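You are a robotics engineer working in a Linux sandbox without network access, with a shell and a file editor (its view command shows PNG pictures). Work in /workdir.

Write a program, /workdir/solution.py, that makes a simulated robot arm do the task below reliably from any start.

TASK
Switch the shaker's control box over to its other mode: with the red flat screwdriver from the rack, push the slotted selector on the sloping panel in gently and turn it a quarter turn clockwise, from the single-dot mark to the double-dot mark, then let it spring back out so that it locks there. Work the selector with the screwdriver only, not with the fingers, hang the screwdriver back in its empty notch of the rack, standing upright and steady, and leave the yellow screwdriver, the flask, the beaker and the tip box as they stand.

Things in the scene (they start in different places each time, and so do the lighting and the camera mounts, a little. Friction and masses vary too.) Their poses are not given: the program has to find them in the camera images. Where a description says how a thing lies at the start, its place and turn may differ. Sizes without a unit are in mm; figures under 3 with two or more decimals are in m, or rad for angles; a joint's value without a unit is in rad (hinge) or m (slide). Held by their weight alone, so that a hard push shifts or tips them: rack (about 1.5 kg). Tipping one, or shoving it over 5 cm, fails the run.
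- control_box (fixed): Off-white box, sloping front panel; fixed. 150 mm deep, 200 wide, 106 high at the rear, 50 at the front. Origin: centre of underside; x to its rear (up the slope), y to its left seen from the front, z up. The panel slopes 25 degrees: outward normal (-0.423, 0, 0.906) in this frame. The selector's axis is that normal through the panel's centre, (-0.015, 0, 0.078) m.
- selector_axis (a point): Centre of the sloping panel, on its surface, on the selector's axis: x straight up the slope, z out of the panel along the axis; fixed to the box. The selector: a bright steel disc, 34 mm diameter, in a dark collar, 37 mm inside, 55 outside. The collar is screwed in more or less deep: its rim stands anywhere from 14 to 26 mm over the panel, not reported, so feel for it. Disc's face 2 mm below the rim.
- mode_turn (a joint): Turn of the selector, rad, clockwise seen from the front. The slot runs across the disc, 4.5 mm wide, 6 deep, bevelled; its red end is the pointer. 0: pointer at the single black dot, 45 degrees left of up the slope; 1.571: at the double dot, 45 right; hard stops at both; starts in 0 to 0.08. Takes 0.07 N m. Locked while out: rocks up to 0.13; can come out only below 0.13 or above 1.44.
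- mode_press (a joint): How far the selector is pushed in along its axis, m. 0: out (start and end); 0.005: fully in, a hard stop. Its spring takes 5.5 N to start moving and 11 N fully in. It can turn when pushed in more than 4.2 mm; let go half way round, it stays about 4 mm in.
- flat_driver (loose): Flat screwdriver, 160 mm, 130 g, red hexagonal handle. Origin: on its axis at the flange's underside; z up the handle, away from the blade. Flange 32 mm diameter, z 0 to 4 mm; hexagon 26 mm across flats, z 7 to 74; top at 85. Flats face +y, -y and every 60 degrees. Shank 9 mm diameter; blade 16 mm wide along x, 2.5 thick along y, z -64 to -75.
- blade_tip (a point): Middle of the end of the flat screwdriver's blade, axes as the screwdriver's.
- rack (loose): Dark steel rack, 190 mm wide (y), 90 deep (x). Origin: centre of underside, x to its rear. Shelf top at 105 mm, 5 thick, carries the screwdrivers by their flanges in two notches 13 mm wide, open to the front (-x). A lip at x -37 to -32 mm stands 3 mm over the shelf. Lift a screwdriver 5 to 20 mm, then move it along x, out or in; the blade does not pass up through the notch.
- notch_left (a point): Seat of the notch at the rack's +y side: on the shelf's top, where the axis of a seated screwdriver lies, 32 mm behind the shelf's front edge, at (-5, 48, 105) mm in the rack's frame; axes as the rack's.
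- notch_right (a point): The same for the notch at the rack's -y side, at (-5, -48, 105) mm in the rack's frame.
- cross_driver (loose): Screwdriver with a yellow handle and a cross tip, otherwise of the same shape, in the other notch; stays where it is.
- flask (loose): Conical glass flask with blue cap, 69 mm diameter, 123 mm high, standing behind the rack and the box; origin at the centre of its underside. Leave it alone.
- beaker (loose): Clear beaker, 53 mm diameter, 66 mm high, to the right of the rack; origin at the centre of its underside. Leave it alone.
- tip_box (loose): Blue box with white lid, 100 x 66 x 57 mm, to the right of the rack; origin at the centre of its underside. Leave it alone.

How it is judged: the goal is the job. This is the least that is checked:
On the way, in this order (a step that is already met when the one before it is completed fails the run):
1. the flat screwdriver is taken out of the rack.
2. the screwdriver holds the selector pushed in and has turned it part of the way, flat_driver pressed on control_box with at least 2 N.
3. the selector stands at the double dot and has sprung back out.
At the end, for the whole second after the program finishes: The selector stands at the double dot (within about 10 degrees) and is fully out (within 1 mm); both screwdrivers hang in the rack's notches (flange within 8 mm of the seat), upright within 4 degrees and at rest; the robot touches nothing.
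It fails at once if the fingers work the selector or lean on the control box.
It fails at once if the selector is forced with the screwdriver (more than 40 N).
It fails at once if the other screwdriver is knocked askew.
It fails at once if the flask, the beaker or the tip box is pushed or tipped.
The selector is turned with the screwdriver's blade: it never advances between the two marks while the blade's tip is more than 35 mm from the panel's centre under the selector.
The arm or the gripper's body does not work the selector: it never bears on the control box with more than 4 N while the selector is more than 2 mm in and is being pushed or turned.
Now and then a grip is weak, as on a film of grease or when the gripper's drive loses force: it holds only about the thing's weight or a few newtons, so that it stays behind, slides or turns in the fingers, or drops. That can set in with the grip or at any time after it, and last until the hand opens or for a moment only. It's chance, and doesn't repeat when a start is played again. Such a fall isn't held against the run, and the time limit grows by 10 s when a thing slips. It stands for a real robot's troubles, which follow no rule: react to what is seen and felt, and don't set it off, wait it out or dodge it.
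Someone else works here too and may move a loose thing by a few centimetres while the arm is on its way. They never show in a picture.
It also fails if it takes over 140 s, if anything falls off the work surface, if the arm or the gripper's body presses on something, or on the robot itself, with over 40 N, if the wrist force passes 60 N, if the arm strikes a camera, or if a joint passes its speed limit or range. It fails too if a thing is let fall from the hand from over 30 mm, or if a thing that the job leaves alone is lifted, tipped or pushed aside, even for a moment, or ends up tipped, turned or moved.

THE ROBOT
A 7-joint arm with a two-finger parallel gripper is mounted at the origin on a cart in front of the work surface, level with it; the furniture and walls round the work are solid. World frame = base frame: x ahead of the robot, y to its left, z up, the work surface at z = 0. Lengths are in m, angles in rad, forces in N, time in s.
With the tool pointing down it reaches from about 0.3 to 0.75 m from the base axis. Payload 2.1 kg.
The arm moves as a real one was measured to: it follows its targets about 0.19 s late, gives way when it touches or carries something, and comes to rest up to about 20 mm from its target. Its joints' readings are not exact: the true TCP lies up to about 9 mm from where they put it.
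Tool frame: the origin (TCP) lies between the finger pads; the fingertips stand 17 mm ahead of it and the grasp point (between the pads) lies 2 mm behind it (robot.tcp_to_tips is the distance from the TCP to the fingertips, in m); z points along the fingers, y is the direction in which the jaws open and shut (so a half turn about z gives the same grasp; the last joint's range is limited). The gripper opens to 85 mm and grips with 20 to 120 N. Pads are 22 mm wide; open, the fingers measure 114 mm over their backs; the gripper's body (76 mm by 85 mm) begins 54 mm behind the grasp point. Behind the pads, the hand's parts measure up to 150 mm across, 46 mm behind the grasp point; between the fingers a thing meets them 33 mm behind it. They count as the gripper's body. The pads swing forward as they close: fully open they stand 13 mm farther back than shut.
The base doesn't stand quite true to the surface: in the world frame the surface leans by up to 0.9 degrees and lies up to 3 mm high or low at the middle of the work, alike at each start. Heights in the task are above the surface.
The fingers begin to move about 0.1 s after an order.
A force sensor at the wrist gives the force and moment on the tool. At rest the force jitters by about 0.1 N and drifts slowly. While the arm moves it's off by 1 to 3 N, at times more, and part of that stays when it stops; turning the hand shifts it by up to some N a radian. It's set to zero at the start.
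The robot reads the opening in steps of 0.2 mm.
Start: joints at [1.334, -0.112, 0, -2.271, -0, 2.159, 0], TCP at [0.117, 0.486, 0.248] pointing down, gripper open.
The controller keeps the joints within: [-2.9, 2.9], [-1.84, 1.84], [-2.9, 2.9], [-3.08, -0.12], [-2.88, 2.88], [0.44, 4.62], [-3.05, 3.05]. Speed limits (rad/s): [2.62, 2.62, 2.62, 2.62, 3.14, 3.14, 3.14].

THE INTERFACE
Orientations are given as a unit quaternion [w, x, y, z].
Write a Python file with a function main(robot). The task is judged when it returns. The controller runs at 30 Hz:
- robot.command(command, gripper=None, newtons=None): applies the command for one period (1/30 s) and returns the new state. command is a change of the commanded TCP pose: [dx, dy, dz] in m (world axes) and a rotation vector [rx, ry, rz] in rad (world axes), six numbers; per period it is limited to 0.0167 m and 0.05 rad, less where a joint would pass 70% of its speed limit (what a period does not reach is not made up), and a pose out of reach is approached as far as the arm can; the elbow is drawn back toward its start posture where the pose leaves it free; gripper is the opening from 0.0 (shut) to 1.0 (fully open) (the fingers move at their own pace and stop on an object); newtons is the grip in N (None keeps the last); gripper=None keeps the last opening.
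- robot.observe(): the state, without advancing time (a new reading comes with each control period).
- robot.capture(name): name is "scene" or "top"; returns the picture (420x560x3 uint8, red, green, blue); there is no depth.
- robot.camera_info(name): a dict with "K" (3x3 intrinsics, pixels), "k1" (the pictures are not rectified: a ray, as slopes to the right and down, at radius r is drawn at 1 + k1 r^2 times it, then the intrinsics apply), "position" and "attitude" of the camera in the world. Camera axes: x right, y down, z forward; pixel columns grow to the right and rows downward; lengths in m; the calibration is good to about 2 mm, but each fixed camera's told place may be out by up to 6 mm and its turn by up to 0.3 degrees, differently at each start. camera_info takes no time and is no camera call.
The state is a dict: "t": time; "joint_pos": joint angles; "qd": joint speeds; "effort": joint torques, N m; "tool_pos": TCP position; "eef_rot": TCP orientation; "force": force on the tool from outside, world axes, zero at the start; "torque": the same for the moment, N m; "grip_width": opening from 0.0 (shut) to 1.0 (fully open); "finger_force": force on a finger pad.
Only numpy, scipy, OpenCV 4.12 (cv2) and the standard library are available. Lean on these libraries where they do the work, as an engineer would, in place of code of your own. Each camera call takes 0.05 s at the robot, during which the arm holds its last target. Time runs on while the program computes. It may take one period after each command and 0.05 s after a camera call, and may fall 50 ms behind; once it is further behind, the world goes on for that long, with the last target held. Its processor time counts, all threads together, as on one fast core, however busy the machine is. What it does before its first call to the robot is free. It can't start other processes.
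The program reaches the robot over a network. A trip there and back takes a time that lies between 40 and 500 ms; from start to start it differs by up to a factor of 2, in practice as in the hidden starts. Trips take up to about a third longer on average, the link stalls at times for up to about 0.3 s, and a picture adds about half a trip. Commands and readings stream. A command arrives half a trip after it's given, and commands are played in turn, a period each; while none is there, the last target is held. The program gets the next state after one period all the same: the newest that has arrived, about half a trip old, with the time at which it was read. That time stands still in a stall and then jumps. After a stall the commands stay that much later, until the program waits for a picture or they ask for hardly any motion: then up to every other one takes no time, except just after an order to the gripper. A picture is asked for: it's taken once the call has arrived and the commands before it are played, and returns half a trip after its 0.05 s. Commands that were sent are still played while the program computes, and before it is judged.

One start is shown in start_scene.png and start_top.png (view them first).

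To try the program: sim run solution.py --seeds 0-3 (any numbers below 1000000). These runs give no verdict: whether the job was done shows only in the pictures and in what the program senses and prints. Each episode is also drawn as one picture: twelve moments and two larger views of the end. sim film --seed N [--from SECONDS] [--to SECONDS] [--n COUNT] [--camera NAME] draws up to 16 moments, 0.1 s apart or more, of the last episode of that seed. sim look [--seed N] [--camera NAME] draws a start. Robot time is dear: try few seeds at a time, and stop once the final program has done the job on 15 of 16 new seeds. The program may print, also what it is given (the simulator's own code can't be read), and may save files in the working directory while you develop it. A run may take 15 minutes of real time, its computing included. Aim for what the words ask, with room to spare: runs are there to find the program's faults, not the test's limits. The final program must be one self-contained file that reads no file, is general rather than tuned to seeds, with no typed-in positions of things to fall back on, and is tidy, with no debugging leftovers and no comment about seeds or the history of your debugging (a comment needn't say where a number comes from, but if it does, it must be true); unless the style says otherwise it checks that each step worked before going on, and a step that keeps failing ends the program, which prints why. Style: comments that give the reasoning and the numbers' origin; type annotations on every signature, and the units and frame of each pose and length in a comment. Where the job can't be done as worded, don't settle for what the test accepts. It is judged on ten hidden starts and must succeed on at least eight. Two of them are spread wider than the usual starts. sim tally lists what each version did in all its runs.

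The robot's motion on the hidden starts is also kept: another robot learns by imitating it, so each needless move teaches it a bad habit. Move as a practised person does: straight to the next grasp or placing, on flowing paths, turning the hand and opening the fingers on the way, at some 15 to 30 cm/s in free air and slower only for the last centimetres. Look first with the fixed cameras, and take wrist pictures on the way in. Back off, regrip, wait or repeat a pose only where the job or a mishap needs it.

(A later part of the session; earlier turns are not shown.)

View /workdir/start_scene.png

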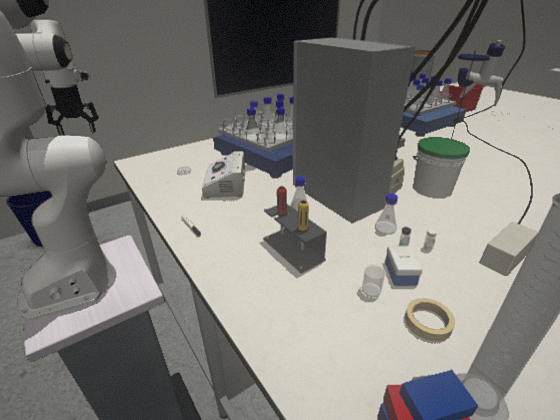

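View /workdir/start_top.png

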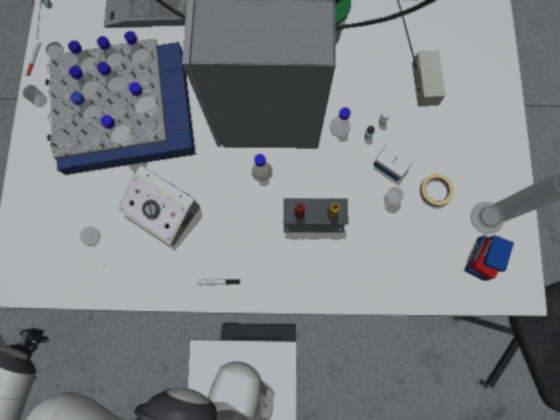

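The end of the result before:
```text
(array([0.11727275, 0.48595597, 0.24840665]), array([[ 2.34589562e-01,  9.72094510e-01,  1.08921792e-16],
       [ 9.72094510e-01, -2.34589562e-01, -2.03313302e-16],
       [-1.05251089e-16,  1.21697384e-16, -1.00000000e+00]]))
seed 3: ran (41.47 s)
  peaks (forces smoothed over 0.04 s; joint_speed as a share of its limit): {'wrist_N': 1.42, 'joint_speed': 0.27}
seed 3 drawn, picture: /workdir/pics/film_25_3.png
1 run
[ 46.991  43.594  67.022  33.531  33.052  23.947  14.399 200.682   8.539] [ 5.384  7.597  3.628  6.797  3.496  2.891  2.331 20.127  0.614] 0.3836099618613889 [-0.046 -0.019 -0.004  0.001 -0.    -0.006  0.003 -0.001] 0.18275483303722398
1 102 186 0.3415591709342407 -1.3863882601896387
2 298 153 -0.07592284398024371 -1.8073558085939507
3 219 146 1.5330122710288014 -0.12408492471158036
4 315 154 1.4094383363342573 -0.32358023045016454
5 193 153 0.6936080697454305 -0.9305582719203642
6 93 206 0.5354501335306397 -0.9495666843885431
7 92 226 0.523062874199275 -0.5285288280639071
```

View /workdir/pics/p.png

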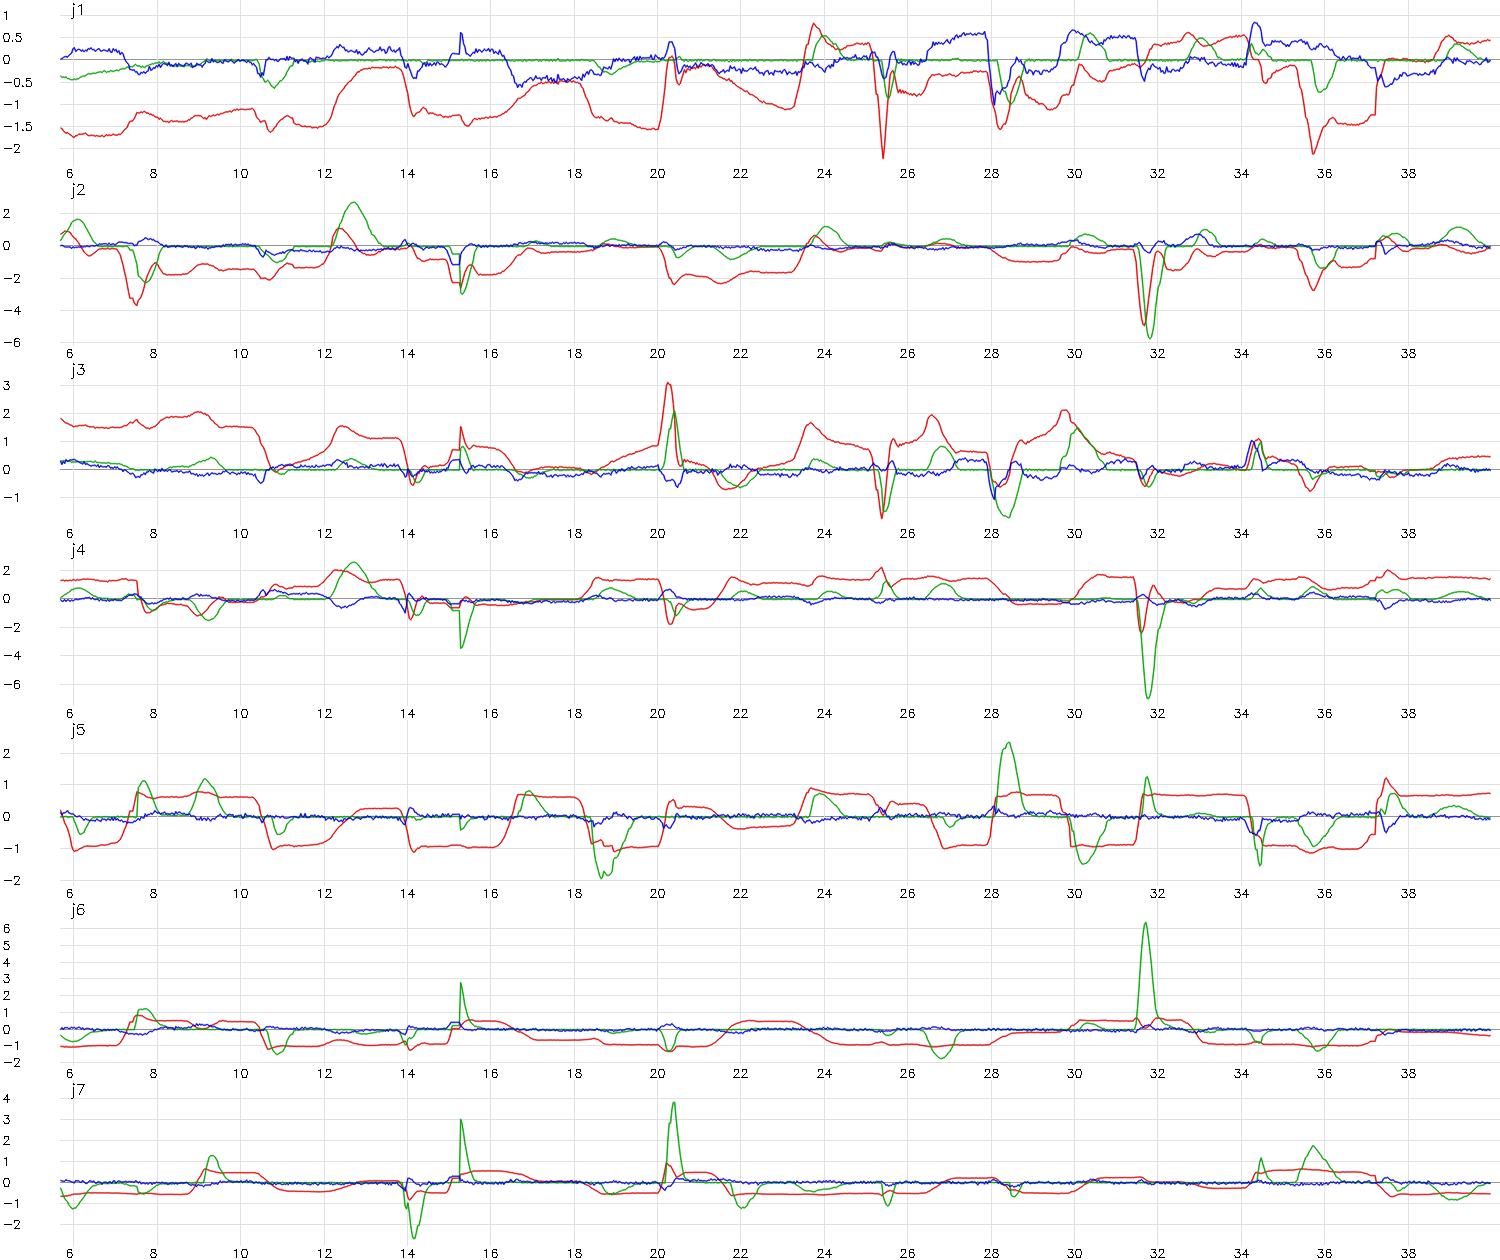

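```bash
cd /workdir; python3 - <<'E'
s=open('dev/fit_arm.py').read()
s=s.replace("for k in (2,):","for k,al,W in [(2,.02,[0,1,1,1,1,1,0]),(2,.02,[0,0,1,0,0,0,0]),(2,.02,[0,0,1,0,1,0,0]),(2,.02,[0,1,1,1,0,0,0]),(2,.0167,[0,1,1,1,1,1,0])]:").replace("ik2(P,RR,0.02,np.array([0,1,1,1,1,1,0]))","ik2(P,RR,al,np.array(W)); print(al,W)")
s=s.replace("I=np.arange(170,len(t))","I=np.arange(170,len(t),2)").replace("np.linspace(I[0],I[-1],8)","np.linspace(I[0],I[-1],8)").replace("T,r=res(x,True)","T,r=res(x,True); print(r.std(0))")
open('dev/fit_arm2.py','w').write(s)
E
python3 dev/fit_arm2.py 2>&1 | grep -v Warn
```

```text
0.02 [0, 1, 1, 1, 1, 1, 0]
[ 47.149  43.612  67.215  33.281  32.932  23.87   14.36  200.775   8.596] [ 5.398  7.575  3.6    6.725  3.397  2.836  2.285 20.174  0.642] 0.3841871120787366 [-0.047 -0.019 -0.005 -0.    -0.001 -0.007  0.002 -0.001] 0.1833982228613588
[0.285 0.204 0.208 0.208 0.104 0.101 0.076]
1 52 92 0.3195042058495957 -1.4228382932887877
2 148 76 -0.07034844511053448 -1.8463021099593653
3 110 73 1.5688063070758342 -0.09424714245110188
4 154 78 1.4042323051404455 -0.3270067060852831
5 98 77 0.7016465103073516 -0.9277586480925542
6 47 102 0.5361435724999767 -0.9509431656897657
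7 46 114 0.5227740281390291 -0.5312845435035379
0.02 [0, 0, 1, 0, 0, 0, 0]
[ 38.509  42.902  70.584  33.989  31.774  23.115  13.432 202.32    9.752] [ 3.793  7.595  4.76   6.956  2.932  2.692  2.111 19.93   0.958] 0.3820256653480273 [-0.091 -0.026  0.005  0.007 -0.014 -0.001  0.021 -0.01 ] 0.19874716437877862
[0.341 0.206 0.217 0.211 0.108 0.102 0.074]
1 52 92 0.43022707651068864 -1.3208139952473903
2 148 76 -0.07141311866374656 -1.852569845487034
3 110 73 1.692293135076648 -0.4797414226984763
4 154 78 1.418893905047184 -0.32301947208103665
5 98 77 0.6863826636767474 -0.9372676595525451
6 47 102 0.5606350763687423 -0.9415617571887345
7 46 114 0.530640798102769 -0.5145753537787712
0.02 [0, 0, 1, 0, 1, 0, 0]
[ 46.867  43.657  66.685  33.228  32.934  23.891  14.382 201.614   8.569] [ 5.396  7.588  3.562  6.726  3.35   2.829  2.282 20.231  0.65 ] 0.38422896632111647 [-0.058 -0.026 -0.006 -0.001 -0.002 -0.006  0.002 -0.001] 0.18391136274940437
[0.286 0.203 0.211 0.207 0.104 0.102 0.076]
1 52 92 0.3234762003561725 -1.4236738371971933
2 148 76 -0.07299474840585657 -1.8512262846831504
3 110 73 1.5604943990689544 -0.08835244188085276
4 154 78 1.4056986901942021 -0.32633458073088173
5 98 77 0.7038536575005359 -0.9278535477943769
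6 47 102 0.5369209829376845 -0.950977216146481
7 46 114 0.5233683460490313 -0.531459162695773
0.02 [0, 1, 1, 1, 0, 0, 0]
[ 37.613  42.855  70.687  34.043  31.73   23.088  13.381 201.46    9.792] [ 3.423  7.584  4.915  6.972  2.922  2.685  2.091 19.812  0.981] 0.3818381584881883 [-0.082 -0.019  0.008  0.008 -0.014 -0.     0.021 -0.012] 0.2006537611458936
[0.348 0.206 0.218 0.212 0.108 0.101 0.074]
1 52 92 0.4360547093876031 -1.2961278002361192
2 148 76 -0.06874341085998391 -1.848395420554489
3 110 73 1.6853859986619417 -0.5326057552184099
4 154 78 1.4169211839194444 -0.3232469265823418
5 98 77 0.6847919380035932 -0.9385052483538523
6 47 102 0.5600914855535812 -0.9410284293761803
7 46 114 0.5330617563738054 -0.5138592464152619
0.0167 [0, 1, 1, 1, 1, 1, 0]
[ 48.085  43.396  68.931  33.348  32.907  23.812  14.311 200.804   8.685] [ 6.068  7.578  3.625  6.77   3.341  2.856  2.306 20.155  0.673] 0.3827483892560074 [-0.09  -0.041 -0.013 -0.004 -0.002 -0.01   0.004 -0.001] 0.18218681704543918
[0.28  0.204 0.206 0.208 0.105 0.102 0.077]
1 52 92 0.2919608248466283 -1.4484955297440019
2 148 76 -0.0720057928114819 -1.8511549929434992
3 110 73 1.6261902963320687 -0.08133282588862134
4 154 78 1.4036171233406125 -0.32856881855836695
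5 98 77 0.7002390260022469 -0.9325226644309546
6 47 102 0.5383106706996913 -0.949705412089975
7 46 114 0.5242011727922962 -0.530699272281026
```

```bash
cd /workdir; mkdir -p src; cat > src/a_head.py <<'E'
"""Switch the shaker's control box to its other mode with the red flat screwdriver.

Conventions: lengths in m, angles in rad, forces in N, moments in N m, times in s, picture
places in pixels. A pose is a 4x4 matrix taking a thing's own frame to the world frame unless
its comment names another parent. Numbers marked (task) come from the task's description;
(measured) ones were fitted to pictures and logs of this cell.
"""
from __future__ import annotations

from collections import deque
from dataclasses import dataclass
from typing import Any, Callable, Sequence

import cv2
import numpy as np
from scipy import ndimage
from scipy.interpolate import CubicSpline
from scipy.spatial.transform import Rotation

Array = np.ndarray
Placer = Callable[[Array], Array]  # the estimator's state -> a pose in the world


class Failure(Exception):
    """A step kept failing; the message says which."""


# ---------------------------------------------------------------- geometry

def pose(xyz: Sequence[float] = (0, 0, 0), rotvec: Sequence[float] = (0, 0, 0)) -> Array:
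    """Pose with origin xyz (m) and rotation vector rotvec (rad), both in the parent frame."""
    out = np.eye(4)
    out[:3, :3] = cv2.Rodrigues(np.asarray(rotvec, float))[0]
    out[:3, 3] = xyz
    return out


def spin(angle: float) -> Array:
    """Pose turned by angle (rad) about the parent's z."""
    return pose(rotvec=(0, 0, angle))


def inverse(frame: Array) -> Array:
    return np.linalg.inv(frame)


def carry(frame: Array, points: Array) -> Array:
    """Points (m) given in a frame, expressed in that frame's parent."""
    return np.asarray(points) @ frame[:3, :3].T + frame[:3, 3]


def gap(goal: Array, start: Array) -> Array:
    """Shift (m) and rotation vector (rad) from one pose to another, in their parent's axes."""
    turn = Rotation.from_matrix(goal[:3, :3] @ start[:3, :3].T).as_rotvec()
    return np.concatenate([goal[:3, 3] - start[:3, 3], turn])


def displaced(start: Array, change: Array) -> Array:
    """The pose whose gap from start is change (m, rad, parent's axes)."""
    out = pose(start[:3, 3] + change[:3], change[3:])
    out[:3, :3] = out[:3, :3] @ start[:3, :3]
    return out


def wrap(angle: float, period: float = 2 * np.pi) -> float:
    return (angle + period / 2) % period - period / 2


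def heading(vector: Array) -> float:
    """Angle (rad) of a vector about the z of the frame it is given in."""
    return float(np.arctan2(vector[1], vector[0]))


def lathe(*rings: tuple[float, float], at: tuple[float, float] = (0, 0), sides: int = 20) -> Array:
    """Corners (m) of a convex solid of (radius, z) rings about the z-parallel through at."""
    angle = np.arange(sides) * 2 * np.pi / sides
    return np.vstack([np.c_[at[0] + r * np.cos(angle), at[1] + r * np.sin(angle), np.full(sides, z)]
                      for r, z in rings])


def block(xs: Sequence[float], ys: Sequence[float], zs: Sequence[float]) -> Array:
    """Corners (m) of an axis-aligned block."""
    return np.array([(x, y, z) for x in xs for y in ys for z in zs], float)


# ---------------------------------------------------------------- the robot's build

# Franka arm, modified Denavit-Hartenberg rows (a in m, d in m, alpha in rad); with the TCP
# 0.2634 m along the last link's z they reproduce the reported tool pose (measured).
LINKS = [(0, 0.333, 0), (0, 0, -np.pi / 2), (0, 0.316, np.pi / 2), (0.0825, 0, np.pi / 2),
         (-0.0825, 0.384, -np.pi / 2), (0, 0, np.pi / 2), (0.088, 0, np.pi / 2)]
TOOL = pose((0, 0, 0.2634))  # in the last link's frame
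START_JOINTS = np.array([1.334, -0.112, 0, -2.271, 0, 2.159, 0])  # rad (task)
FULL_OPENING = 0.085  # m (task)


def link_poses(joints: Array) -> list[Array]:
    """World poses of the seven links and, last, of the tool, for joint angles in rad."""
    frame, out = np.eye(4), []
    for (a, d, alpha), angle in zip(LINKS, joints):
        ca, sa, c, s = np.cos(alpha), np.sin(alpha), np.cos(angle), np.sin(angle)
        frame = frame @ np.array([[c, -s, 0, a], [s * ca, c * ca, -sa, -sa * d],
                                  [s * sa, c * sa, ca, ca * d], [0, 0, 0, 1]])
        out.append(frame)
    return out + [frame @ TOOL]


def tool_and_jacobian(joints: Array) -> tuple[Array, Array]:
    """The tool's world pose and its 6x7 Jacobian (m/rad, then rad/rad, world axes)."""
    frames = np.array(link_poses(joints))
    axes, levers = frames[:7, :3, 2], frames[7, :3, 3] - frames[:7, :3, 3]
    return frames[7], np.vstack([np.cross(axes, levers).T, axes.T])


def gripper_solids(opening: float) -> list[Array]:
    """The black body and finger linkages at a pad gap of opening (m); m, tool frame.

    The sizes are a Robotiq 2F-85's, whose outline matches the pictures.
    """
    swing = np.arccos((opening / 2 - 0.0055) / 0.0575) - 0.872  # rad from fully open
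    turn = np.array([[np.cos(swing), -np.sin(swing)], [np.sin(swing), np.cos(swing)]])
    inner_root, outer_root = np.array([0.0132, -0.0847]), np.array([0.0306, -0.0907])  # (y, z)
    wrist = inner_root + turn @ (0.037, 0.044)
    elbow = outer_root + turn @ (0.0315, -0.0038)
    heel = wrist + (0.018, -0.0065)
    tip = wrist[1] + 0.0445
    bars = [(inner_root, wrist, 0.0195), (outer_root, elbow, 0.009), (elbow, heel, 0.0135),
            (heel, wrist, 0.0135)]  # ends and half width along x
    pin = lathe((0.0058, 0), sides=8)[:, :2]
    finger = [np.array([(x, *(end + corner)) for x in (-half, half) for end in ends for corner in pin])
              for *ends, half in bars]
    finger.append(block((-0.011, 0.011), (opening / 2, opening / 2 + 0.0075), (wrist[1], tip)))
    body = [lathe((0.0375, -0.156), (0.0375, -0.112)),
            np.vstack([block((-0.030, 0.030), (-0.022, 0.022), (-0.112, -0.085)),
                       block((-0.018, 0.018), (-0.038, 0.038), (-0.100, -0.085)),
                       block((-0.018, 0.018), (-0.019, 0.019), (-0.072,))])]
    return body + finger + [solid * (1, -1, 1) for solid in finger]


# The dark cap on top of the wrist, in the tool frame (m, measured).
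WRIST_CAP = lathe((0.0335, -0.337))


def arm_solids(joints: Array) -> list[Array]:
    """Generous hulls of the arm's links (m, world): they only say what a picture cannot show."""
    frames = link_poses(joints)
    ball = lathe((0.6, -0.8), (1, 0), (0.6, 0.8), sides=8)
    forearm_bow = carry(frames[4], (0, 0.07, -0.03))
    spans = [(frames[1][:3, 3], frames[2][:3, 3], 0.11), (frames[2][:3, 3], frames[3][:3, 3], 0.11),
             (frames[3][:3, 3], forearm_bow, 0.085), (forearm_bow, frames[5][:3, 3], 0.075),
             (frames[5][:3, 3], frames[6][:3, 3], 0.065)]
    wrist = [lathe((0.05, -0.34), (0.05, -0.158)), lathe((0.045, -0.205), (0.045, -0.17), at=(0.04, -0.04))]
    return ([np.vstack([a + r * ball, b + r * ball]) for a, b, r in spans]
            + [carry(frames[7], solid) for solid in wrist])


# ---------------------------------------------------------------- the things' build

# Rack frame, m (task; the plates' thicknesses measured).
RACK_SOLIDS = [block((-0.045, 0.045), (-0.095, 0.095), (0, 0.006)),
               block((0.039, 0.045), (-0.095, 0.095), (0, 0.105)),
               block((-0.037, 0.045), (-0.095, 0.095), (0.100, 0.105)),
               block((-0.037, -0.032), (-0.095, 0.095), (0.100, 0.108))]
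SEAT = np.array([-0.005, 0.048, 0.105])  # the left notch's; the right one's y is negated

# Screwdriver frame, m (task; the coloured part's rounded ends and the blade's flare measured).
HANDLE = lathe((0.0143, 0.004), (0.0143, 0.076), (0.0115, 0.082))
FLANGE = lathe((0.016, 0), (0.016, 0.004))
SHANK = lathe((0.0045, -0.050), (0.0045, 0), sides=12)
BLADE = np.vstack([lathe((0.0045, -0.050), sides=12), block((-0.008, 0.008), (-0.00125, 0.00125), (-0.075, -0.064))])
BLADE_TIP = pose((0, 0, -0.075))
ACROSS_FLATS = 0.026

# The selector's frame in the box's frame (task): x up the slope, z out along the axis.
PANEL = pose((-0.015, 0, 0.078), (0, -np.radians(25), 0))
# Selector frame, m (task; lamps and buttons measured). The collar is drawn 1 high and
# stretched to the estimated rim height; the disc's z counts from the rim.
COLLAR = lathe((0.0275, 0), (0.0275, 1), sides=28)
DISC = lathe((0.017, -0.0015))
BUTTONS = [lathe((0.0065, 0), (0.0065, 0.004), at=(-0.022, y), sides=12) for y in (0.066, -0.066)]
GREEN_LAMP, ORANGE_LAMP = (lathe((0.005, 0.001), (0.005, 0.004), (0.002, 0.007), at=(0.020, y), sides=12)
                           for y in (0.066, -0.066))
E
cat > src/b_vision.py <<'E'


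# ---------------------------------------------------------------- the estimator

# Cameras and joint readings are each off by more than the slot forgives, so their errors are
# estimated together with the things' poses, in one state vector (m and rad):
CAMERA_ERROR = {"scene": slice(0, 6), "top": slice(6, 12)}  # shift and turn, camera's axes
JOINT_ERROR = slice(12, 19)  # true angle less reading
SURFACE = slice(19, 22)  # height at the middle of the work; lean about world x and y
BOX = slice(22, 25)  # world x, y, yaw
RIM = slice(25, 26)  # the collar's height over the panel
RACK = slice(26, 29)  # world x, y, yaw
YELLOW = slice(29, 31)  # x, y off its seat, rack's axes
DRIVER = slice(31, 37)  # the red screwdriver's shift and turn from where it is expected
STATE_SIZE = 37
WORK_MIDDLE = np.array([0.5, 0.0])  # m, world: half way through the arm's reach


class Belief:
    """Mean and covariance of the state: an iterated, outlier-proof Kalman filter."""

    def __init__(self) -> None:
        self.mean = np.zeros(STATE_SIZE)
        self.cov = np.eye(STATE_SIZE)
        # The spreads are about half the limits that the task gives.
        for span in CAMERA_ERROR.values():
            self.reset(span, 0, [0.003] * 3 + [0.0025] * 3)
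        self.reset(JOINT_ERROR, 0, 0.004)
        self.reset(SURFACE, 0, (0.002, 0.008, 0.008))
        self.reset(RIM, 0.020, 0.004)
        self.reset(YELLOW, 0, 0.001)

    def reset(self, span: slice, mean: Any, spread: Any) -> None:
        """Forget a part of the state and start it anew with the given standard deviations."""
        self.mean[span] = mean
        self.cov[span, :] = self.cov[:, span] = 0
        self.loosen(span, spread)

    def loosen(self, span: slice, spread: Any) -> None:
        """Allow a part of the state to have changed by the given standard deviations."""
        index = np.arange(STATE_SIZE)[span]
        self.cov[index, index] += np.square(spread)

    def copy(self) -> Belief:
        twin = Belief()
        twin.mean, twin.cov = self.mean.copy(), self.cov.copy()
        return twin

    def constrain(self, misfit: Callable[[Array], Array], spread: Any) -> None:
        """Take in a felt fact: misfit(state) is zero, within the given standard deviations."""
        error, slope = linearise(misfit, self.mean)
        noise = np.diag(np.broadcast_to(np.square(spread), error.shape))
        gain = self.cov @ slope.T @ np.linalg.inv(slope @ self.cov @ slope.T + noise)
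        self.mean = self.mean - gain @ error
        self.cov = self.cov - gain @ slope @ self.cov


def linearise(function: Callable[[Array], Array], state: Array) -> tuple[Array, Array]:
    """A function's value and its Jacobian by finite differences."""
    value = function(state)
    return value, np.array([function(state + step) - value for step in 1e-5 * np.eye(len(state))]).T / 1e-5


def standing(state: Array, span: slice) -> Array:
    """World pose of the thing whose x, y and yaw are state[span], standing on the surface."""
    x, y, yaw = state[span]
    height, lean_x, lean_y = state[SURFACE]
    z = height + lean_x * (y - WORK_MIDDLE[1]) - lean_y * (x - WORK_MIDDLE[0])
    return pose((x, y, z), (lean_x, lean_y, 0)) @ spin(yaw)


def rack_pose(state: Array) -> Array:
    return standing(state, RACK)


def panel_pose(state: Array) -> Array:
    return standing(state, BOX) @ PANEL


def collar_pose(state: Array) -> Array:
    return panel_pose(state) @ np.diag([1, 1, state[RIM][0], 1])


def rim_pose(state: Array) -> Array:
    return panel_pose(state) @ pose((0, 0, state[RIM][0]))


def hand_pose(state: Array, joints: Array) -> Array:
    """True world pose of the tool when the joints read as given (rad)."""
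    return link_poses(joints + state[JOINT_ERROR])[-1]


# ---------------------------------------------------------------- pictures

class Picture:
    """One camera picture, with the arm's state at the moment it was taken."""

    def __init__(self, name: str, info: dict, rgb: Array, joints: Array, opening: float) -> None:
        self.name, self.joints, self.opening = name, joints, opening  # rad; m
        self.matrix, self.k1 = np.asarray(info["K"]), float(info["k1"])
        turn = Rotation.from_quat(info["attitude"], scalar_first=True).as_rotvec()
        self.told = pose(info["position"], turn)  # the camera's world pose as reported
        red, green, blue = cv2.split(cv2.GaussianBlur(rgb.astype(np.float32), (3, 3), 0.5))
        light = (red + green + blue) / 3
        # Each channel is high on the things it is named for. Colour differences are
        # zero on anything grey, so shadows do not show in them.
        self.channels = {"light": light, "dark": -light, "red": red - 1.3 * green + 0.3 * blue - np.maximum(green - blue, 0),
                         "yellow": green - blue, "green": green - (red + blue) / 2, "orange": red - blue}

    def camera(self, state: Array) -> Array:
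        error = state[CAMERA_ERROR[self.name]]
        return self.told @ pose(error[:3], error[3:])

    def project(self, state: Array, points: Array) -> tuple[Array, Array]:
        """Pixels and depths (m) of world points (m)."""
        camera = self.camera(state)
        local = (points - camera[:3, 3]) @ camera[:3, :3]
        depth = np.maximum(local[..., 2:], 0.05)
        slopes = local[..., :2] / depth
        slopes = slopes * (1 + self.k1 * np.minimum(np.sum(slopes ** 2, -1, keepdims=True), 2))
        return slopes * self.matrix.diagonal()[:2] + self.matrix[:2, 2], depth[..., 0]

    def locate(self, state: Array, pixels: Array, height: float) -> Array:
        """World points (m) at z = height (m) that are seen at the given pixels."""
        camera = self.camera(state)
        slopes = cv2.undistortPoints(np.reshape(pixels, (-1, 1, 2)).astype(float), self.matrix,
                                     np.array([self.k1, 0, 0, 0]))[:, 0]
        rays = np.c_[slopes, np.ones(len(slopes))] @ camera[:3, :3].T
        return camera[:3, 3] + rays * (height - camera[2, 3]) / rays[:, 2:]

    def sample(self, channel: str, pixels: Array) -> Array:
        return ndimage.map_coordinates(self.channels[channel], [pixels[..., 1], pixels[..., 0]],
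                                       order=1, mode="nearest")

    def spots(self, channel: str, size: float, count: int) -> Array:
        """Pixels of the count spots, some size pixels in radius, that stand out most in a channel."""
        image = self.channels[channel]
        relief = cv2.GaussianBlur(image, (0, 0), size * 0.6) - cv2.GaussianBlur(image, (0, 0), size * 1.6)
        rows, columns = np.nonzero(relief == cv2.dilate(relief, np.ones((9, 9), np.uint8)))
        best = np.argsort(-relief[rows, columns])[:count]
        return np.c_[columns[best], rows[best]].astype(float)


@dataclass
class Shape:
    """Convex solids (m, own frame) whose joint outline stands out in one picture channel."""
    place: Placer
    solids: list[Array]
    channel: str


@dataclass
class Sighting:
    """Shapes that lie close together in a picture and are searched for as one."""
    picture: Picture
    shapes: list[Shape]
    screens: list[Array]  # convex solids (m, world) that may hide the shapes
    reach: int  # pixels by which the prediction may be off


@dataclass
class Outline:
    """Points on a shape's visible outline."""
    shape: Shape
    points: Array  # m, the shape's frame
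    pixels: Array
    normals: Array  # outward, in the picture


def hull_sides(pixels: Array) -> tuple[Array, Array, Array]:
    """Start indices, end indices and outward normals of the sides of the pixels' convex hull."""
    start = cv2.convexHull(pixels.astype(np.float32), returnPoints=False)[:, 0]
    end = np.roll(start, -1)
    along = pixels[end] - pixels[start]
    return start, end, along[:, ::-1] * (1, -1) / (np.linalg.norm(along, axis=1, keepdims=True) + 1e-9)


def covered(pixels: Array, corners: Array, margin: float) -> Array:
    """Which pixels lie within margin (pixels) of the corners' convex hull."""
    start, _, normals = hull_sides(corners)
    return np.max(pixels @ normals.T - np.sum(corners[start] * normals, 1), 1) < margin


def hidden(picture: Picture, state: Array, points: Array, screens: list[Array]) -> Array:
    """Which world points (m) lie behind a screen or too near its edge to be judged."""
    pixels, depth = picture.project(state, points)
    size = picture.channels["light"].shape[::-1]
    out = np.any((pixels < 3) | (pixels > np.subtract(size, 4)), 1)
    for screen in screens:
        corners, distance = picture.project(state, screen)
        if len(pixels) and np.all(corners.max(0) + 2 > pixels.min(0)) and np.all(corners.min(0) - 2 < pixels.max(0)):
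            out |= covered(pixels, corners, 1.5) & (distance.min() < depth)
    return out


def trace(picture: Picture, state: Array, shape: Shape, screens: list[Array]) -> Outline:
    """The outline a shape should have in a picture, a point per pixel."""
    frame = shape.place(state)
    images = [picture.project(state, carry(frame, solid))[0] for solid in shape.solids]
    points, normals, owners = [], [], []
    for index, (solid, corners) in enumerate(zip(shape.solids, images)):
        start, end, outward = hull_sides(corners)
        lengths = np.linalg.norm(corners[end] - corners[start], axis=1)
        ends = np.cumsum(lengths)
        along = np.arange(0.3, ends[-1])
        side = np.searchsorted(ends, along)
        share = ((ends[side] - along) / lengths[side])[:, None]
        points.append(share * solid[start[side]] + (1 - share) * solid[end[side]])
        normals.append(outward[side])
        owners.append(np.full(len(side), index))
    points, normals, owners = np.vstack(points), np.vstack(normals), np.concatenate(owners)
    pixels = picture.project(state, carry(frame, points))[0]
    keep = ~hidden(picture, state, carry(frame, points), screens)
    for index, corners in enumerate(images):  # an edge needs free background just outside it
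        keep &= (owners == index) | ~covered(pixels + 0.7 * normals, corners, 0.2)
    return Outline(shape, points[keep], pixels[keep], normals[keep])


EDGE_CONTRAST = 20.0  # grey levels: a clear edge, several times the pictures' noise


def edge_steps(picture: Picture, outline: Outline, pixels: Array) -> Array:
    """How much the channel falls going outward across the outline at pixels (..., points, 2)."""
    channel, across = outline.shape.channel, 0.6 * outline.normals
    return picture.sample(channel, pixels - across) - picture.sample(channel, pixels + across)


def best_shift(picture: Picture, outlines: list[Outline], reach: int) -> tuple[Array, float]:
    """The shift (pixels) that lays outlines best on edges, and the share of them then on one."""
    steps = np.arange(-reach, reach + 1.0)
    shifts = np.stack(np.meshgrid(steps, steps), -1).reshape(-1, 2)
    fit = sum(np.tanh(edge_steps(picture, o, o.pixels + shifts[:, None]) / EDGE_CONTRAST).sum(1) for o in outlines)
    fit = fit / max(sum(len(o.points) for o in outlines), 1)
    best = np.argmax(fit - 0.002 * np.sum(shifts ** 2, 1) / max(reach, 1))
    return shifts[best], float(fit[best])


def find_edges(picture: Picture, outline: Outline, shift: Array) -> tuple[Array, Array]:
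    """Pixels of the edges next to a shifted outline, and how clear each is, from 0 to 1."""
    offsets = np.arange(-3, 3.01, 0.25)[:, None]
    start = outline.pixels + shift
    steps = np.maximum(edge_steps(picture, outline, start + offsets[..., None] * outline.normals), 0)
    peak = offsets[np.argmax(steps * np.exp(-offsets ** 2 / 3), 0), 0]
    for _ in range(2):  # the centroid, unlike the peak, does not cling to whole pixels
        weights = steps * np.clip(1.6 - np.abs(offsets - peak), 0, 0.5) + 1e-6
        peak = np.sum(weights * offsets, 0) / weights.sum(0)
    return start + peak[:, None] * outline.normals, np.clip(weights.max(0) * 2 / EDGE_CONTRAST - 0.25, 0, 1)


EDGE_NOISE = 0.5  # pixels, of one outline point
SIGHTING_NOISE = 0.2  # pixels, common to a sighting: lighting and flaws of the model


def absorb(belief: Belief, sightings: list[Sighting], rounds: int = 3) -> list[float]:
    """Fit the state to the sightings' edges; returns how many outline pixels of each agree, as a share."""
    prior_mean, prior_weight = belief.mean.copy(), np.linalg.inv(belief.cov)
    state, agreement, weight = belief.mean.copy(), [], prior_weight
    for round_index in range(rounds):
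        terms = []
        for sighting in sightings:
            picture = sighting.picture
            outlines = [trace(picture, state, shape, sighting.screens) for shape in sighting.shapes]
            shift = best_shift(picture, outlines, sighting.reach)[0] if round_index == 0 else np.zeros(2)
            edges, clarity = (np.concatenate(x) for x in zip(*(find_edges(picture, o, shift) for o in outlines)))
            normals = np.vstack([o.normals for o in outlines])

            def misfit(trial: Array) -> Array:
                points = np.vstack([carry(o.shape.place(trial), o.points) for o in outlines])
                return np.sum((picture.project(trial, points)[0] - edges) * normals, 1)

            error, slope = linearise(misfit, state)
            terms.append((error, slope, normals, clarity, error + normals @ shift))
        change = np.zeros(STATE_SIZE)
        for repeat in range(4):  # reweighted least squares with Cauchy weights
            weight, pull, agreement = prior_weight.copy(), prior_weight @ (prior_mean - state), []
            for error, slope, normals, clarity, first_error in terms:
                left = error + slope @ change if repeat else first_error
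                trust = clarity / (1 + (left / EDGE_NOISE) ** 2) / EDGE_NOISE ** 2
                shared = slope.T @ (trust[:, None] * normals)
                spread = np.linalg.inv(normals.T @ (trust[:, None] * normals) + np.eye(2) / SIGHTING_NOISE ** 2)
                weight += slope.T @ (trust[:, None] * slope) - shared @ spread @ shared.T
                pull -= slope.T @ (trust * error) - shared @ spread @ (normals.T @ (trust * error))
                agreement.append(float(np.sum(clarity * (np.abs(left) < 0.8)) / max(len(left), 10)))
            change = np.linalg.solve(weight, pull)
        state = state + change
    belief.mean, belief.cov = state, np.linalg.inv(weight)
    return agreement


# ---------------------------------------------------------------- what is where

BOX_SHAPES = [Shape(collar_pose, [COLLAR], "dark"), Shape(rim_pose, [DISC], "light"),
              Shape(panel_pose, BUTTONS, "dark"), Shape(panel_pose, [GREEN_LAMP], "green"),
              Shape(panel_pose, [ORANGE_LAMP], "orange")]
RACK_SHAPE = Shape(rack_pose, RACK_SOLIDS, "dark")


class Scene:
    """The belief about the things, and the ways of updating it from pictures."""

    def __init__(self) -> None:
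        self.belief = Belief()
        self.side = 1  # of the red screwdriver's notch: +1 left, -1 right
        self.held: Array | None = None  # its expected pose in the tool frame, while in the hand
        self.lying: Array | None = None  # its expected world pose, after a fall

    @property
    def state(self) -> Array:
        return self.belief.mean

    def seat_pose(self, state: Array) -> Array:
        return rack_pose(state) @ pose(SEAT * (1, self.side, 1))

    def yellow_pose(self, state: Array) -> Array:
        return rack_pose(state) @ pose(SEAT * (1, -self.side, 1) + (*state[YELLOW], 0))

    def driver_pose(self, state: Array, joints: Array) -> Array:
        if self.held is not None:
            expected = hand_pose(state, joints) @ self.held
        else:
            expected = self.seat_pose(state) if self.lying is None else self.lying
        return expected @ pose(state[DRIVER][:3], state[DRIVER][3:])

    def driver_shape(self, picture: Picture, solids: list[Array], channel: str) -> Shape:
        def place(state: Array) -> Array:
            return self.driver_pose(state, picture.joints)
        return Shape(place, solids, channel)

    def screens(self, picture: Picture, *leave_out: str) -> list[Array]:
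        """World solids (m) of everything that may stand in a camera's way."""
        hand, driver = hand_pose(self.state, picture.joints), self.driver_pose(self.state, picture.joints)
        solids = {"arm": arm_solids(picture.joints),
                  "hand": [carry(hand, solid) for solid in gripper_solids(picture.opening)],
                  "red": [carry(driver, solid) for solid in (HANDLE, FLANGE, SHANK, BLADE)],
                  "yellow": [carry(self.yellow_pose(self.state), HANDLE)],
                  "rack": [carry(rack_pose(self.state), solid) for solid in RACK_SOLIDS]}
        return [solid for name, group in solids.items() if name not in leave_out for solid in group]

    def box_sighting(self, picture: Picture, reach: int) -> Sighting:
        return Sighting(picture, BOX_SHAPES, self.screens(picture), reach)

    def rack_sighting(self, picture: Picture, reach: int) -> Sighting:
        return Sighting(picture, [RACK_SHAPE], self.screens(picture, "rack"), reach)

    def yellow_sighting(self, picture: Picture, reach: int) -> Sighting:
        return Sighting(picture, [Shape(self.yellow_pose, [HANDLE], "yellow")],
                        self.screens(picture, "rack", "yellow"), reach)

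    def handle_sighting(self, picture: Picture, reach: int) -> Sighting:
        return Sighting(picture, [self.driver_shape(picture, [HANDLE], "red")],
                        self.screens(picture, "rack", "red"), reach)

    def hand_sighting(self, picture: Picture, reach: int) -> Sighting:
        """The gripper's outline from the side; from above the wrist hides it, so the wrist's cap."""
        def place(state: Array) -> Array:
            return hand_pose(state, picture.joints)
        solids = [WRIST_CAP] if picture.name == "top" else gripper_solids(picture.opening)
        return Sighting(picture, [Shape(place, solids, "dark")], [], reach)

    def find_pair(self, top: Picture, span: slice, channels: tuple[str, str], size: float, middle: Array,
                  spacing: float, shapes: list[Shape]) -> int:
        """Place a standing thing by two coloured spots on it, spacing (m) apart along its y.

        middle (m, the thing's frame) lies between them. Of all pairs that far apart the one whose
        outline fits best wins. Returns +1 if the first spot is the left one, else -1.
        """
        first, second = (top.locate(self.state, top.spots(c, size, 12), middle[2]) for c in channels)
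        best = (0.3, None, 0)  # no true outline has been seen to fit worse than this
        for a in first:
            for b in second[np.abs(np.linalg.norm(second - a, axis=1) - spacing) < 0.014]:
                side = 1 if a[1] > b[1] else -1  # both things face the robot
                yaw = heading(side * (a - b)) - np.pi / 2
                trial = self.state.copy()
                trial[span] = *((a + b) / 2 - carry(spin(yaw), middle))[:2], yaw
                fit = best_shift(top, [trace(top, trial, shape, []) for shape in shapes], 2)[1]
                if fit > best[0]:
                    best = (fit, trial[span], side)
        if best[1] is None:
            raise Failure(f"no thing with {' and '.join(channels)} parts is seen on the bench")
        self.belief.reset(span, best[1], (0.01, 0.01, 0.1))
        return best[2]

    def seat_driver(self) -> None:
        """Expect the red screwdriver to hang in its notch, which leaves it 2 mm of play."""
        self.held = self.lying = None
        self.belief.reset(DRIVER, 0, (0.0015, 0.001, 0.0002, 0.003, 0.003, 0.001))

    def survey(self, top: Picture, side_view: Picture) -> list[float]:
        """Find the box and the rack, from above first, then in both pictures together."""
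        self.seat_driver()
        self.find_pair(top, BOX, ("green", "orange"), 1.7, carry(PANEL, (0.020, 0, 0.004)), 0.132, BOX_SHAPES)
        self.side = self.find_pair(top, RACK, ("red", "yellow"), 4.5, SEAT * (1, 0, 1) + (0, 0, 0.06),
                                   2 * SEAT[1], [RACK_SHAPE])
        makers = (self.box_sighting, self.rack_sighting, self.handle_sighting, self.yellow_sighting)
        agreement = absorb(self.belief, [make(top, 2) for make in makers], 2)
        agreement += absorb(self.belief, [make(side_view, 6) for make in makers])
        return agreement
E
cat > dev/lib.py <<'E'
import sys,pickle,cv2,numpy as np,glob,time,os,importlib
sys.path.insert(0,'/workdir'); sys.path.insert(0,'/workdir/dev')
open('/workdir/solution.py','w').write(''.join(open(f).read() for f in sorted(glob.glob('/workdir/src/*.py'))))
import solution as S
from plot import plot
np.set_printoptions(precision=2,suppress=True,linewidth=200)
def start(i):
    d=pickle.load(open('/workdir/data/start_%d.pkl'%i,'rb')); out=[]
    for n in ('top','scene'):
        p=S.Picture(n,d[n+'_info'],d[n],d['s']['joint_pos'],0.085); p.rgb=d[n]; out.append(p)
    return out
def overlay(pic,state,sights,centre,w=40,f=8,g=.7):
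    c=pic.project(state,np.array([centre]))[0][0].round().astype(int); x0,y0=c-w
    a=cv2.copyMakeBorder(pic.rgb,200,200,200,200,0)[y0+200:y0+200+2*w,x0+200:x0+200+2*w]
    if a.shape[:2]!=(2*w,2*w): return np.zeros((2*w*f,2*w*f,3),np.uint8)
    a=cv2.resize((255*(a/255.)**g).astype(np.uint8),None,fx=f,fy=f,interpolation=cv2.INTER_CUBIC)[...,::-1].copy()
    for s in sights:
        for sh in s.shapes:
            o=S.trace(pic,state,sh,s.screens)
            for p in o.pixels: cv2.circle(a,tuple(((p-(x0,y0)+.5)*f-.5).round().astype(int).tolist()),1,(0,255,0),-1)
    return a
def mont(ims,c):
    ims=list(ims)+[np.zeros_like(ims[0])]*(-len(ims)%c)
    return np.vstack([np.hstack(ims[i:i+c]) for i in range(0,len(ims),c)])
E
cat > dev/v1.py <<'E'
from lib import *
ims=[]
for i in range(20):
    top,sc=start(i); s=S.Scene(); t=time.process_time()
    try: ag=s.survey(top,sc)
    except S.Failure as e: print(i,e); continue
    x=s.state
    print(i,'%.2f'%(time.process_time()-t),np.array(ag),'surf',x[S.SURFACE]*1e3,'rim',x[S.RIM]*1e3,'box',x[S.BOX],'rack',x[S.RACK],'drv',x[S.DRIVER][:2]*1e3,x[S.YELLOW]*1e3)
    if i in (0,9,11,17):
      for p in (top,sc):
        ims.append(overlay(p,x,[s.box_sighting(p,0)],S.panel_pose(x)[:3,3],30,8))
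        ims.append(overlay(p,x,[s.rack_sighting(p,0),s.handle_sighting(p,0),s.yellow_sighting(p,0)],S.rack_pose(x)[:3,3]+(0,0,.09),48,5))
cv2.imwrite('pics/m.png',mont(ims,4))
E
export OMP_NUM_THREADS=1; python3 dev/v1.py
```

View /workdir/pics/m.png

```text
0 0.58 [0.92 0.77 0.94 0.78 0.72 0.91 0.94 0.92] surf [ -3.81  12.06 -18.29] rim [16.25] box [ 0.51  0.17 -0.39] rack [ 0.53 -0.18 -0.01] drv [ 3.09 -0.08] [2.49 0.39]
1 0.56 [0.86 0.72 0.95 0.88 0.75 0.72 0.99 0.95] surf [-4.61 19.85  1.46] rim [17.78] box [0.53 0.15 0.22] rack [ 0.56 -0.16 -0.15] drv [2.72 0.63] [2.37 0.01]
2 0.61 [0.87 0.58 0.88 0.73 0.83 0.85 1.   1.  ] surf [ -5.19  14.36 -27.36] rim [20.84] box [0.51 0.25 0.2 ] rack [ 0.48 -0.06 -0.01] drv [ 3.41 -0.13] [2.33 0.51]
3 0.57 [0.91 0.53 0.88 0.76 0.86 0.88 0.96 0.73] surf [ -6.15  10.82 -24.25] rim [19.01] box [0.44 0.22 0.37] rack [ 0.5  -0.11 -0.1 ] drv [ 3.66 -0.09] [2.35 0.59]
4 0.56 [0.95 0.65 0.96 0.68 0.88 0.86 0.75 0.37] surf [ -5.61   6.71 -33.47] rim [17.09] box [0.49 0.23 0.09] rack [ 0.42 -0.2  -0.39] drv [3.56 0.47] [3.85 0.21]
5 0.56 [0.96 0.5  0.78 0.65 0.86 0.67 0.86 0.75] surf [ -7.32  11.82 -32.12] rim [15.3] box [0.49 0.11 0.05] rack [ 0.53 -0.25 -0.46] drv [3.86 0.42] [2.38 0.93]
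6 no thing with red and yellow parts is seen on the bench
7 0.57 [0.88 0.68 0.82 0.62 0.77 0.85 0.95 0.72] surf [ -3.2   22.48 -19.6 ] rim [18.44] box [ 0.54  0.32 -0.14] rack [ 0.48 -0.06  0.48] drv [3.12 0.68] [ 2.09 -0.03]
8 0.58 [0.94 0.57 0.94 0.85 0.78 0.77 0.79 0.92] surf [ -5.69   9.19 -15.29] rim [16.57] box [0.53 0.31 0.12] rack [ 0.64 -0.28 -0.24] drv [ 2.93 -0.62] [1.28 0.53]
9 0.59 [0.9  0.58 0.73 0.5  0.83 0.81 0.87 0.89] surf [ -4.15  18.6  -11.15] rim [18.29] box [0.44 0.25 0.26] rack [ 0.6  -0.19  0.46] drv [ 2.18 -0.18] [1.81 0.44]
10 0.66 [0.87 0.57 0.72 0.7  0.66 0.89 1.   0.83] surf [ -4.48  24.91 -15.92] rim [22.03] box [ 0.48  0.13 -0.23] rack [ 0.57 -0.15  0.24] drv [2.5  1.09] [1.79 0.27]
11 0.58 [0.89 0.61 0.82 0.8  0.79 0.91 0.79 0.91] surf [ -6.21  -4.13 -18.7 ] rim [18.19] box [0.5  0.28 0.05] rack [ 0.42 -0.26 -0.74] drv [2.79 0.68] [2.02 0.06]
12 0.66 [0.96 0.5  0.87 0.76 0.93 0.78 0.67 0.7 ] surf [ -4.79   6.67 -38.47] rim [14.84] box [ 0.48  0.17 -0.08] rack [ 0.39 -0.18 -0.33] drv [3.67 0.48] [3.52 0.21]
13 0.64 [0.89 0.78 0.7  0.52 0.81 0.74 1.   0.9 ] surf [ -4.04   8.22 -32.13] rim [21.52] box [ 0.55  0.14 -0.2 ] rack [ 0.5  -0.14 -0.11] drv [3.25 0.59] [ 2.82 -0.24]
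14 0.57 [0.98 0.51 0.96 0.77 0.95 0.85 0.98 0.88] surf [ -5.05  17.51 -25.77] rim [12.68] box [0.51 0.16 0.3 ] rack [ 0.58 -0.11  0.02] drv [2.26 0.97] [ 2.81 -0.29]
15 0.62 [0.85 0.66 0.63 0.38 0.81 0.71 1.   0.87] surf [ -5.2   16.35 -25.14] rim [21.55] box [ 0.51  0.12 -0.23] rack [ 0.46 -0.22 -0.2 ] drv [2.52 1.1 ] [2.97 0.18]
16 0.61 [0.85 0.56 0.89 0.69 0.81 0.81 0.87 0.84] surf [ -4.63  16.82 -26.65] rim [23.48] box [ 0.51  0.07 -0.11] rack [ 0.53 -0.19 -0.1 ] drv [2.95 0.54] [ 2.71 -0.26]
17 no thing with red and yellow parts is seen on the bench
18 0.59 [0.88 0.56 0.92 0.74 0.74 0.79 0.86 0.72] surf [ -6.91  11.74 -31.08] rim [19.07] box [ 0.44  0.28 -0.2 ] rack [ 0.45 -0.11 -0.21] drv [2.99 0.79] [3.34 0.15]
19 0.57 [0.92 0.64 0.62 0.56 0.65 0.74 0.71 0.8 ] surf [ -5.03  22.83 -20.39] rim [17.12] box [ 0.53  0.14 -0.43] rack [ 0.38 -0.26  0.  ] drv [2.54 1.5 ] [2.6  0.06]
```

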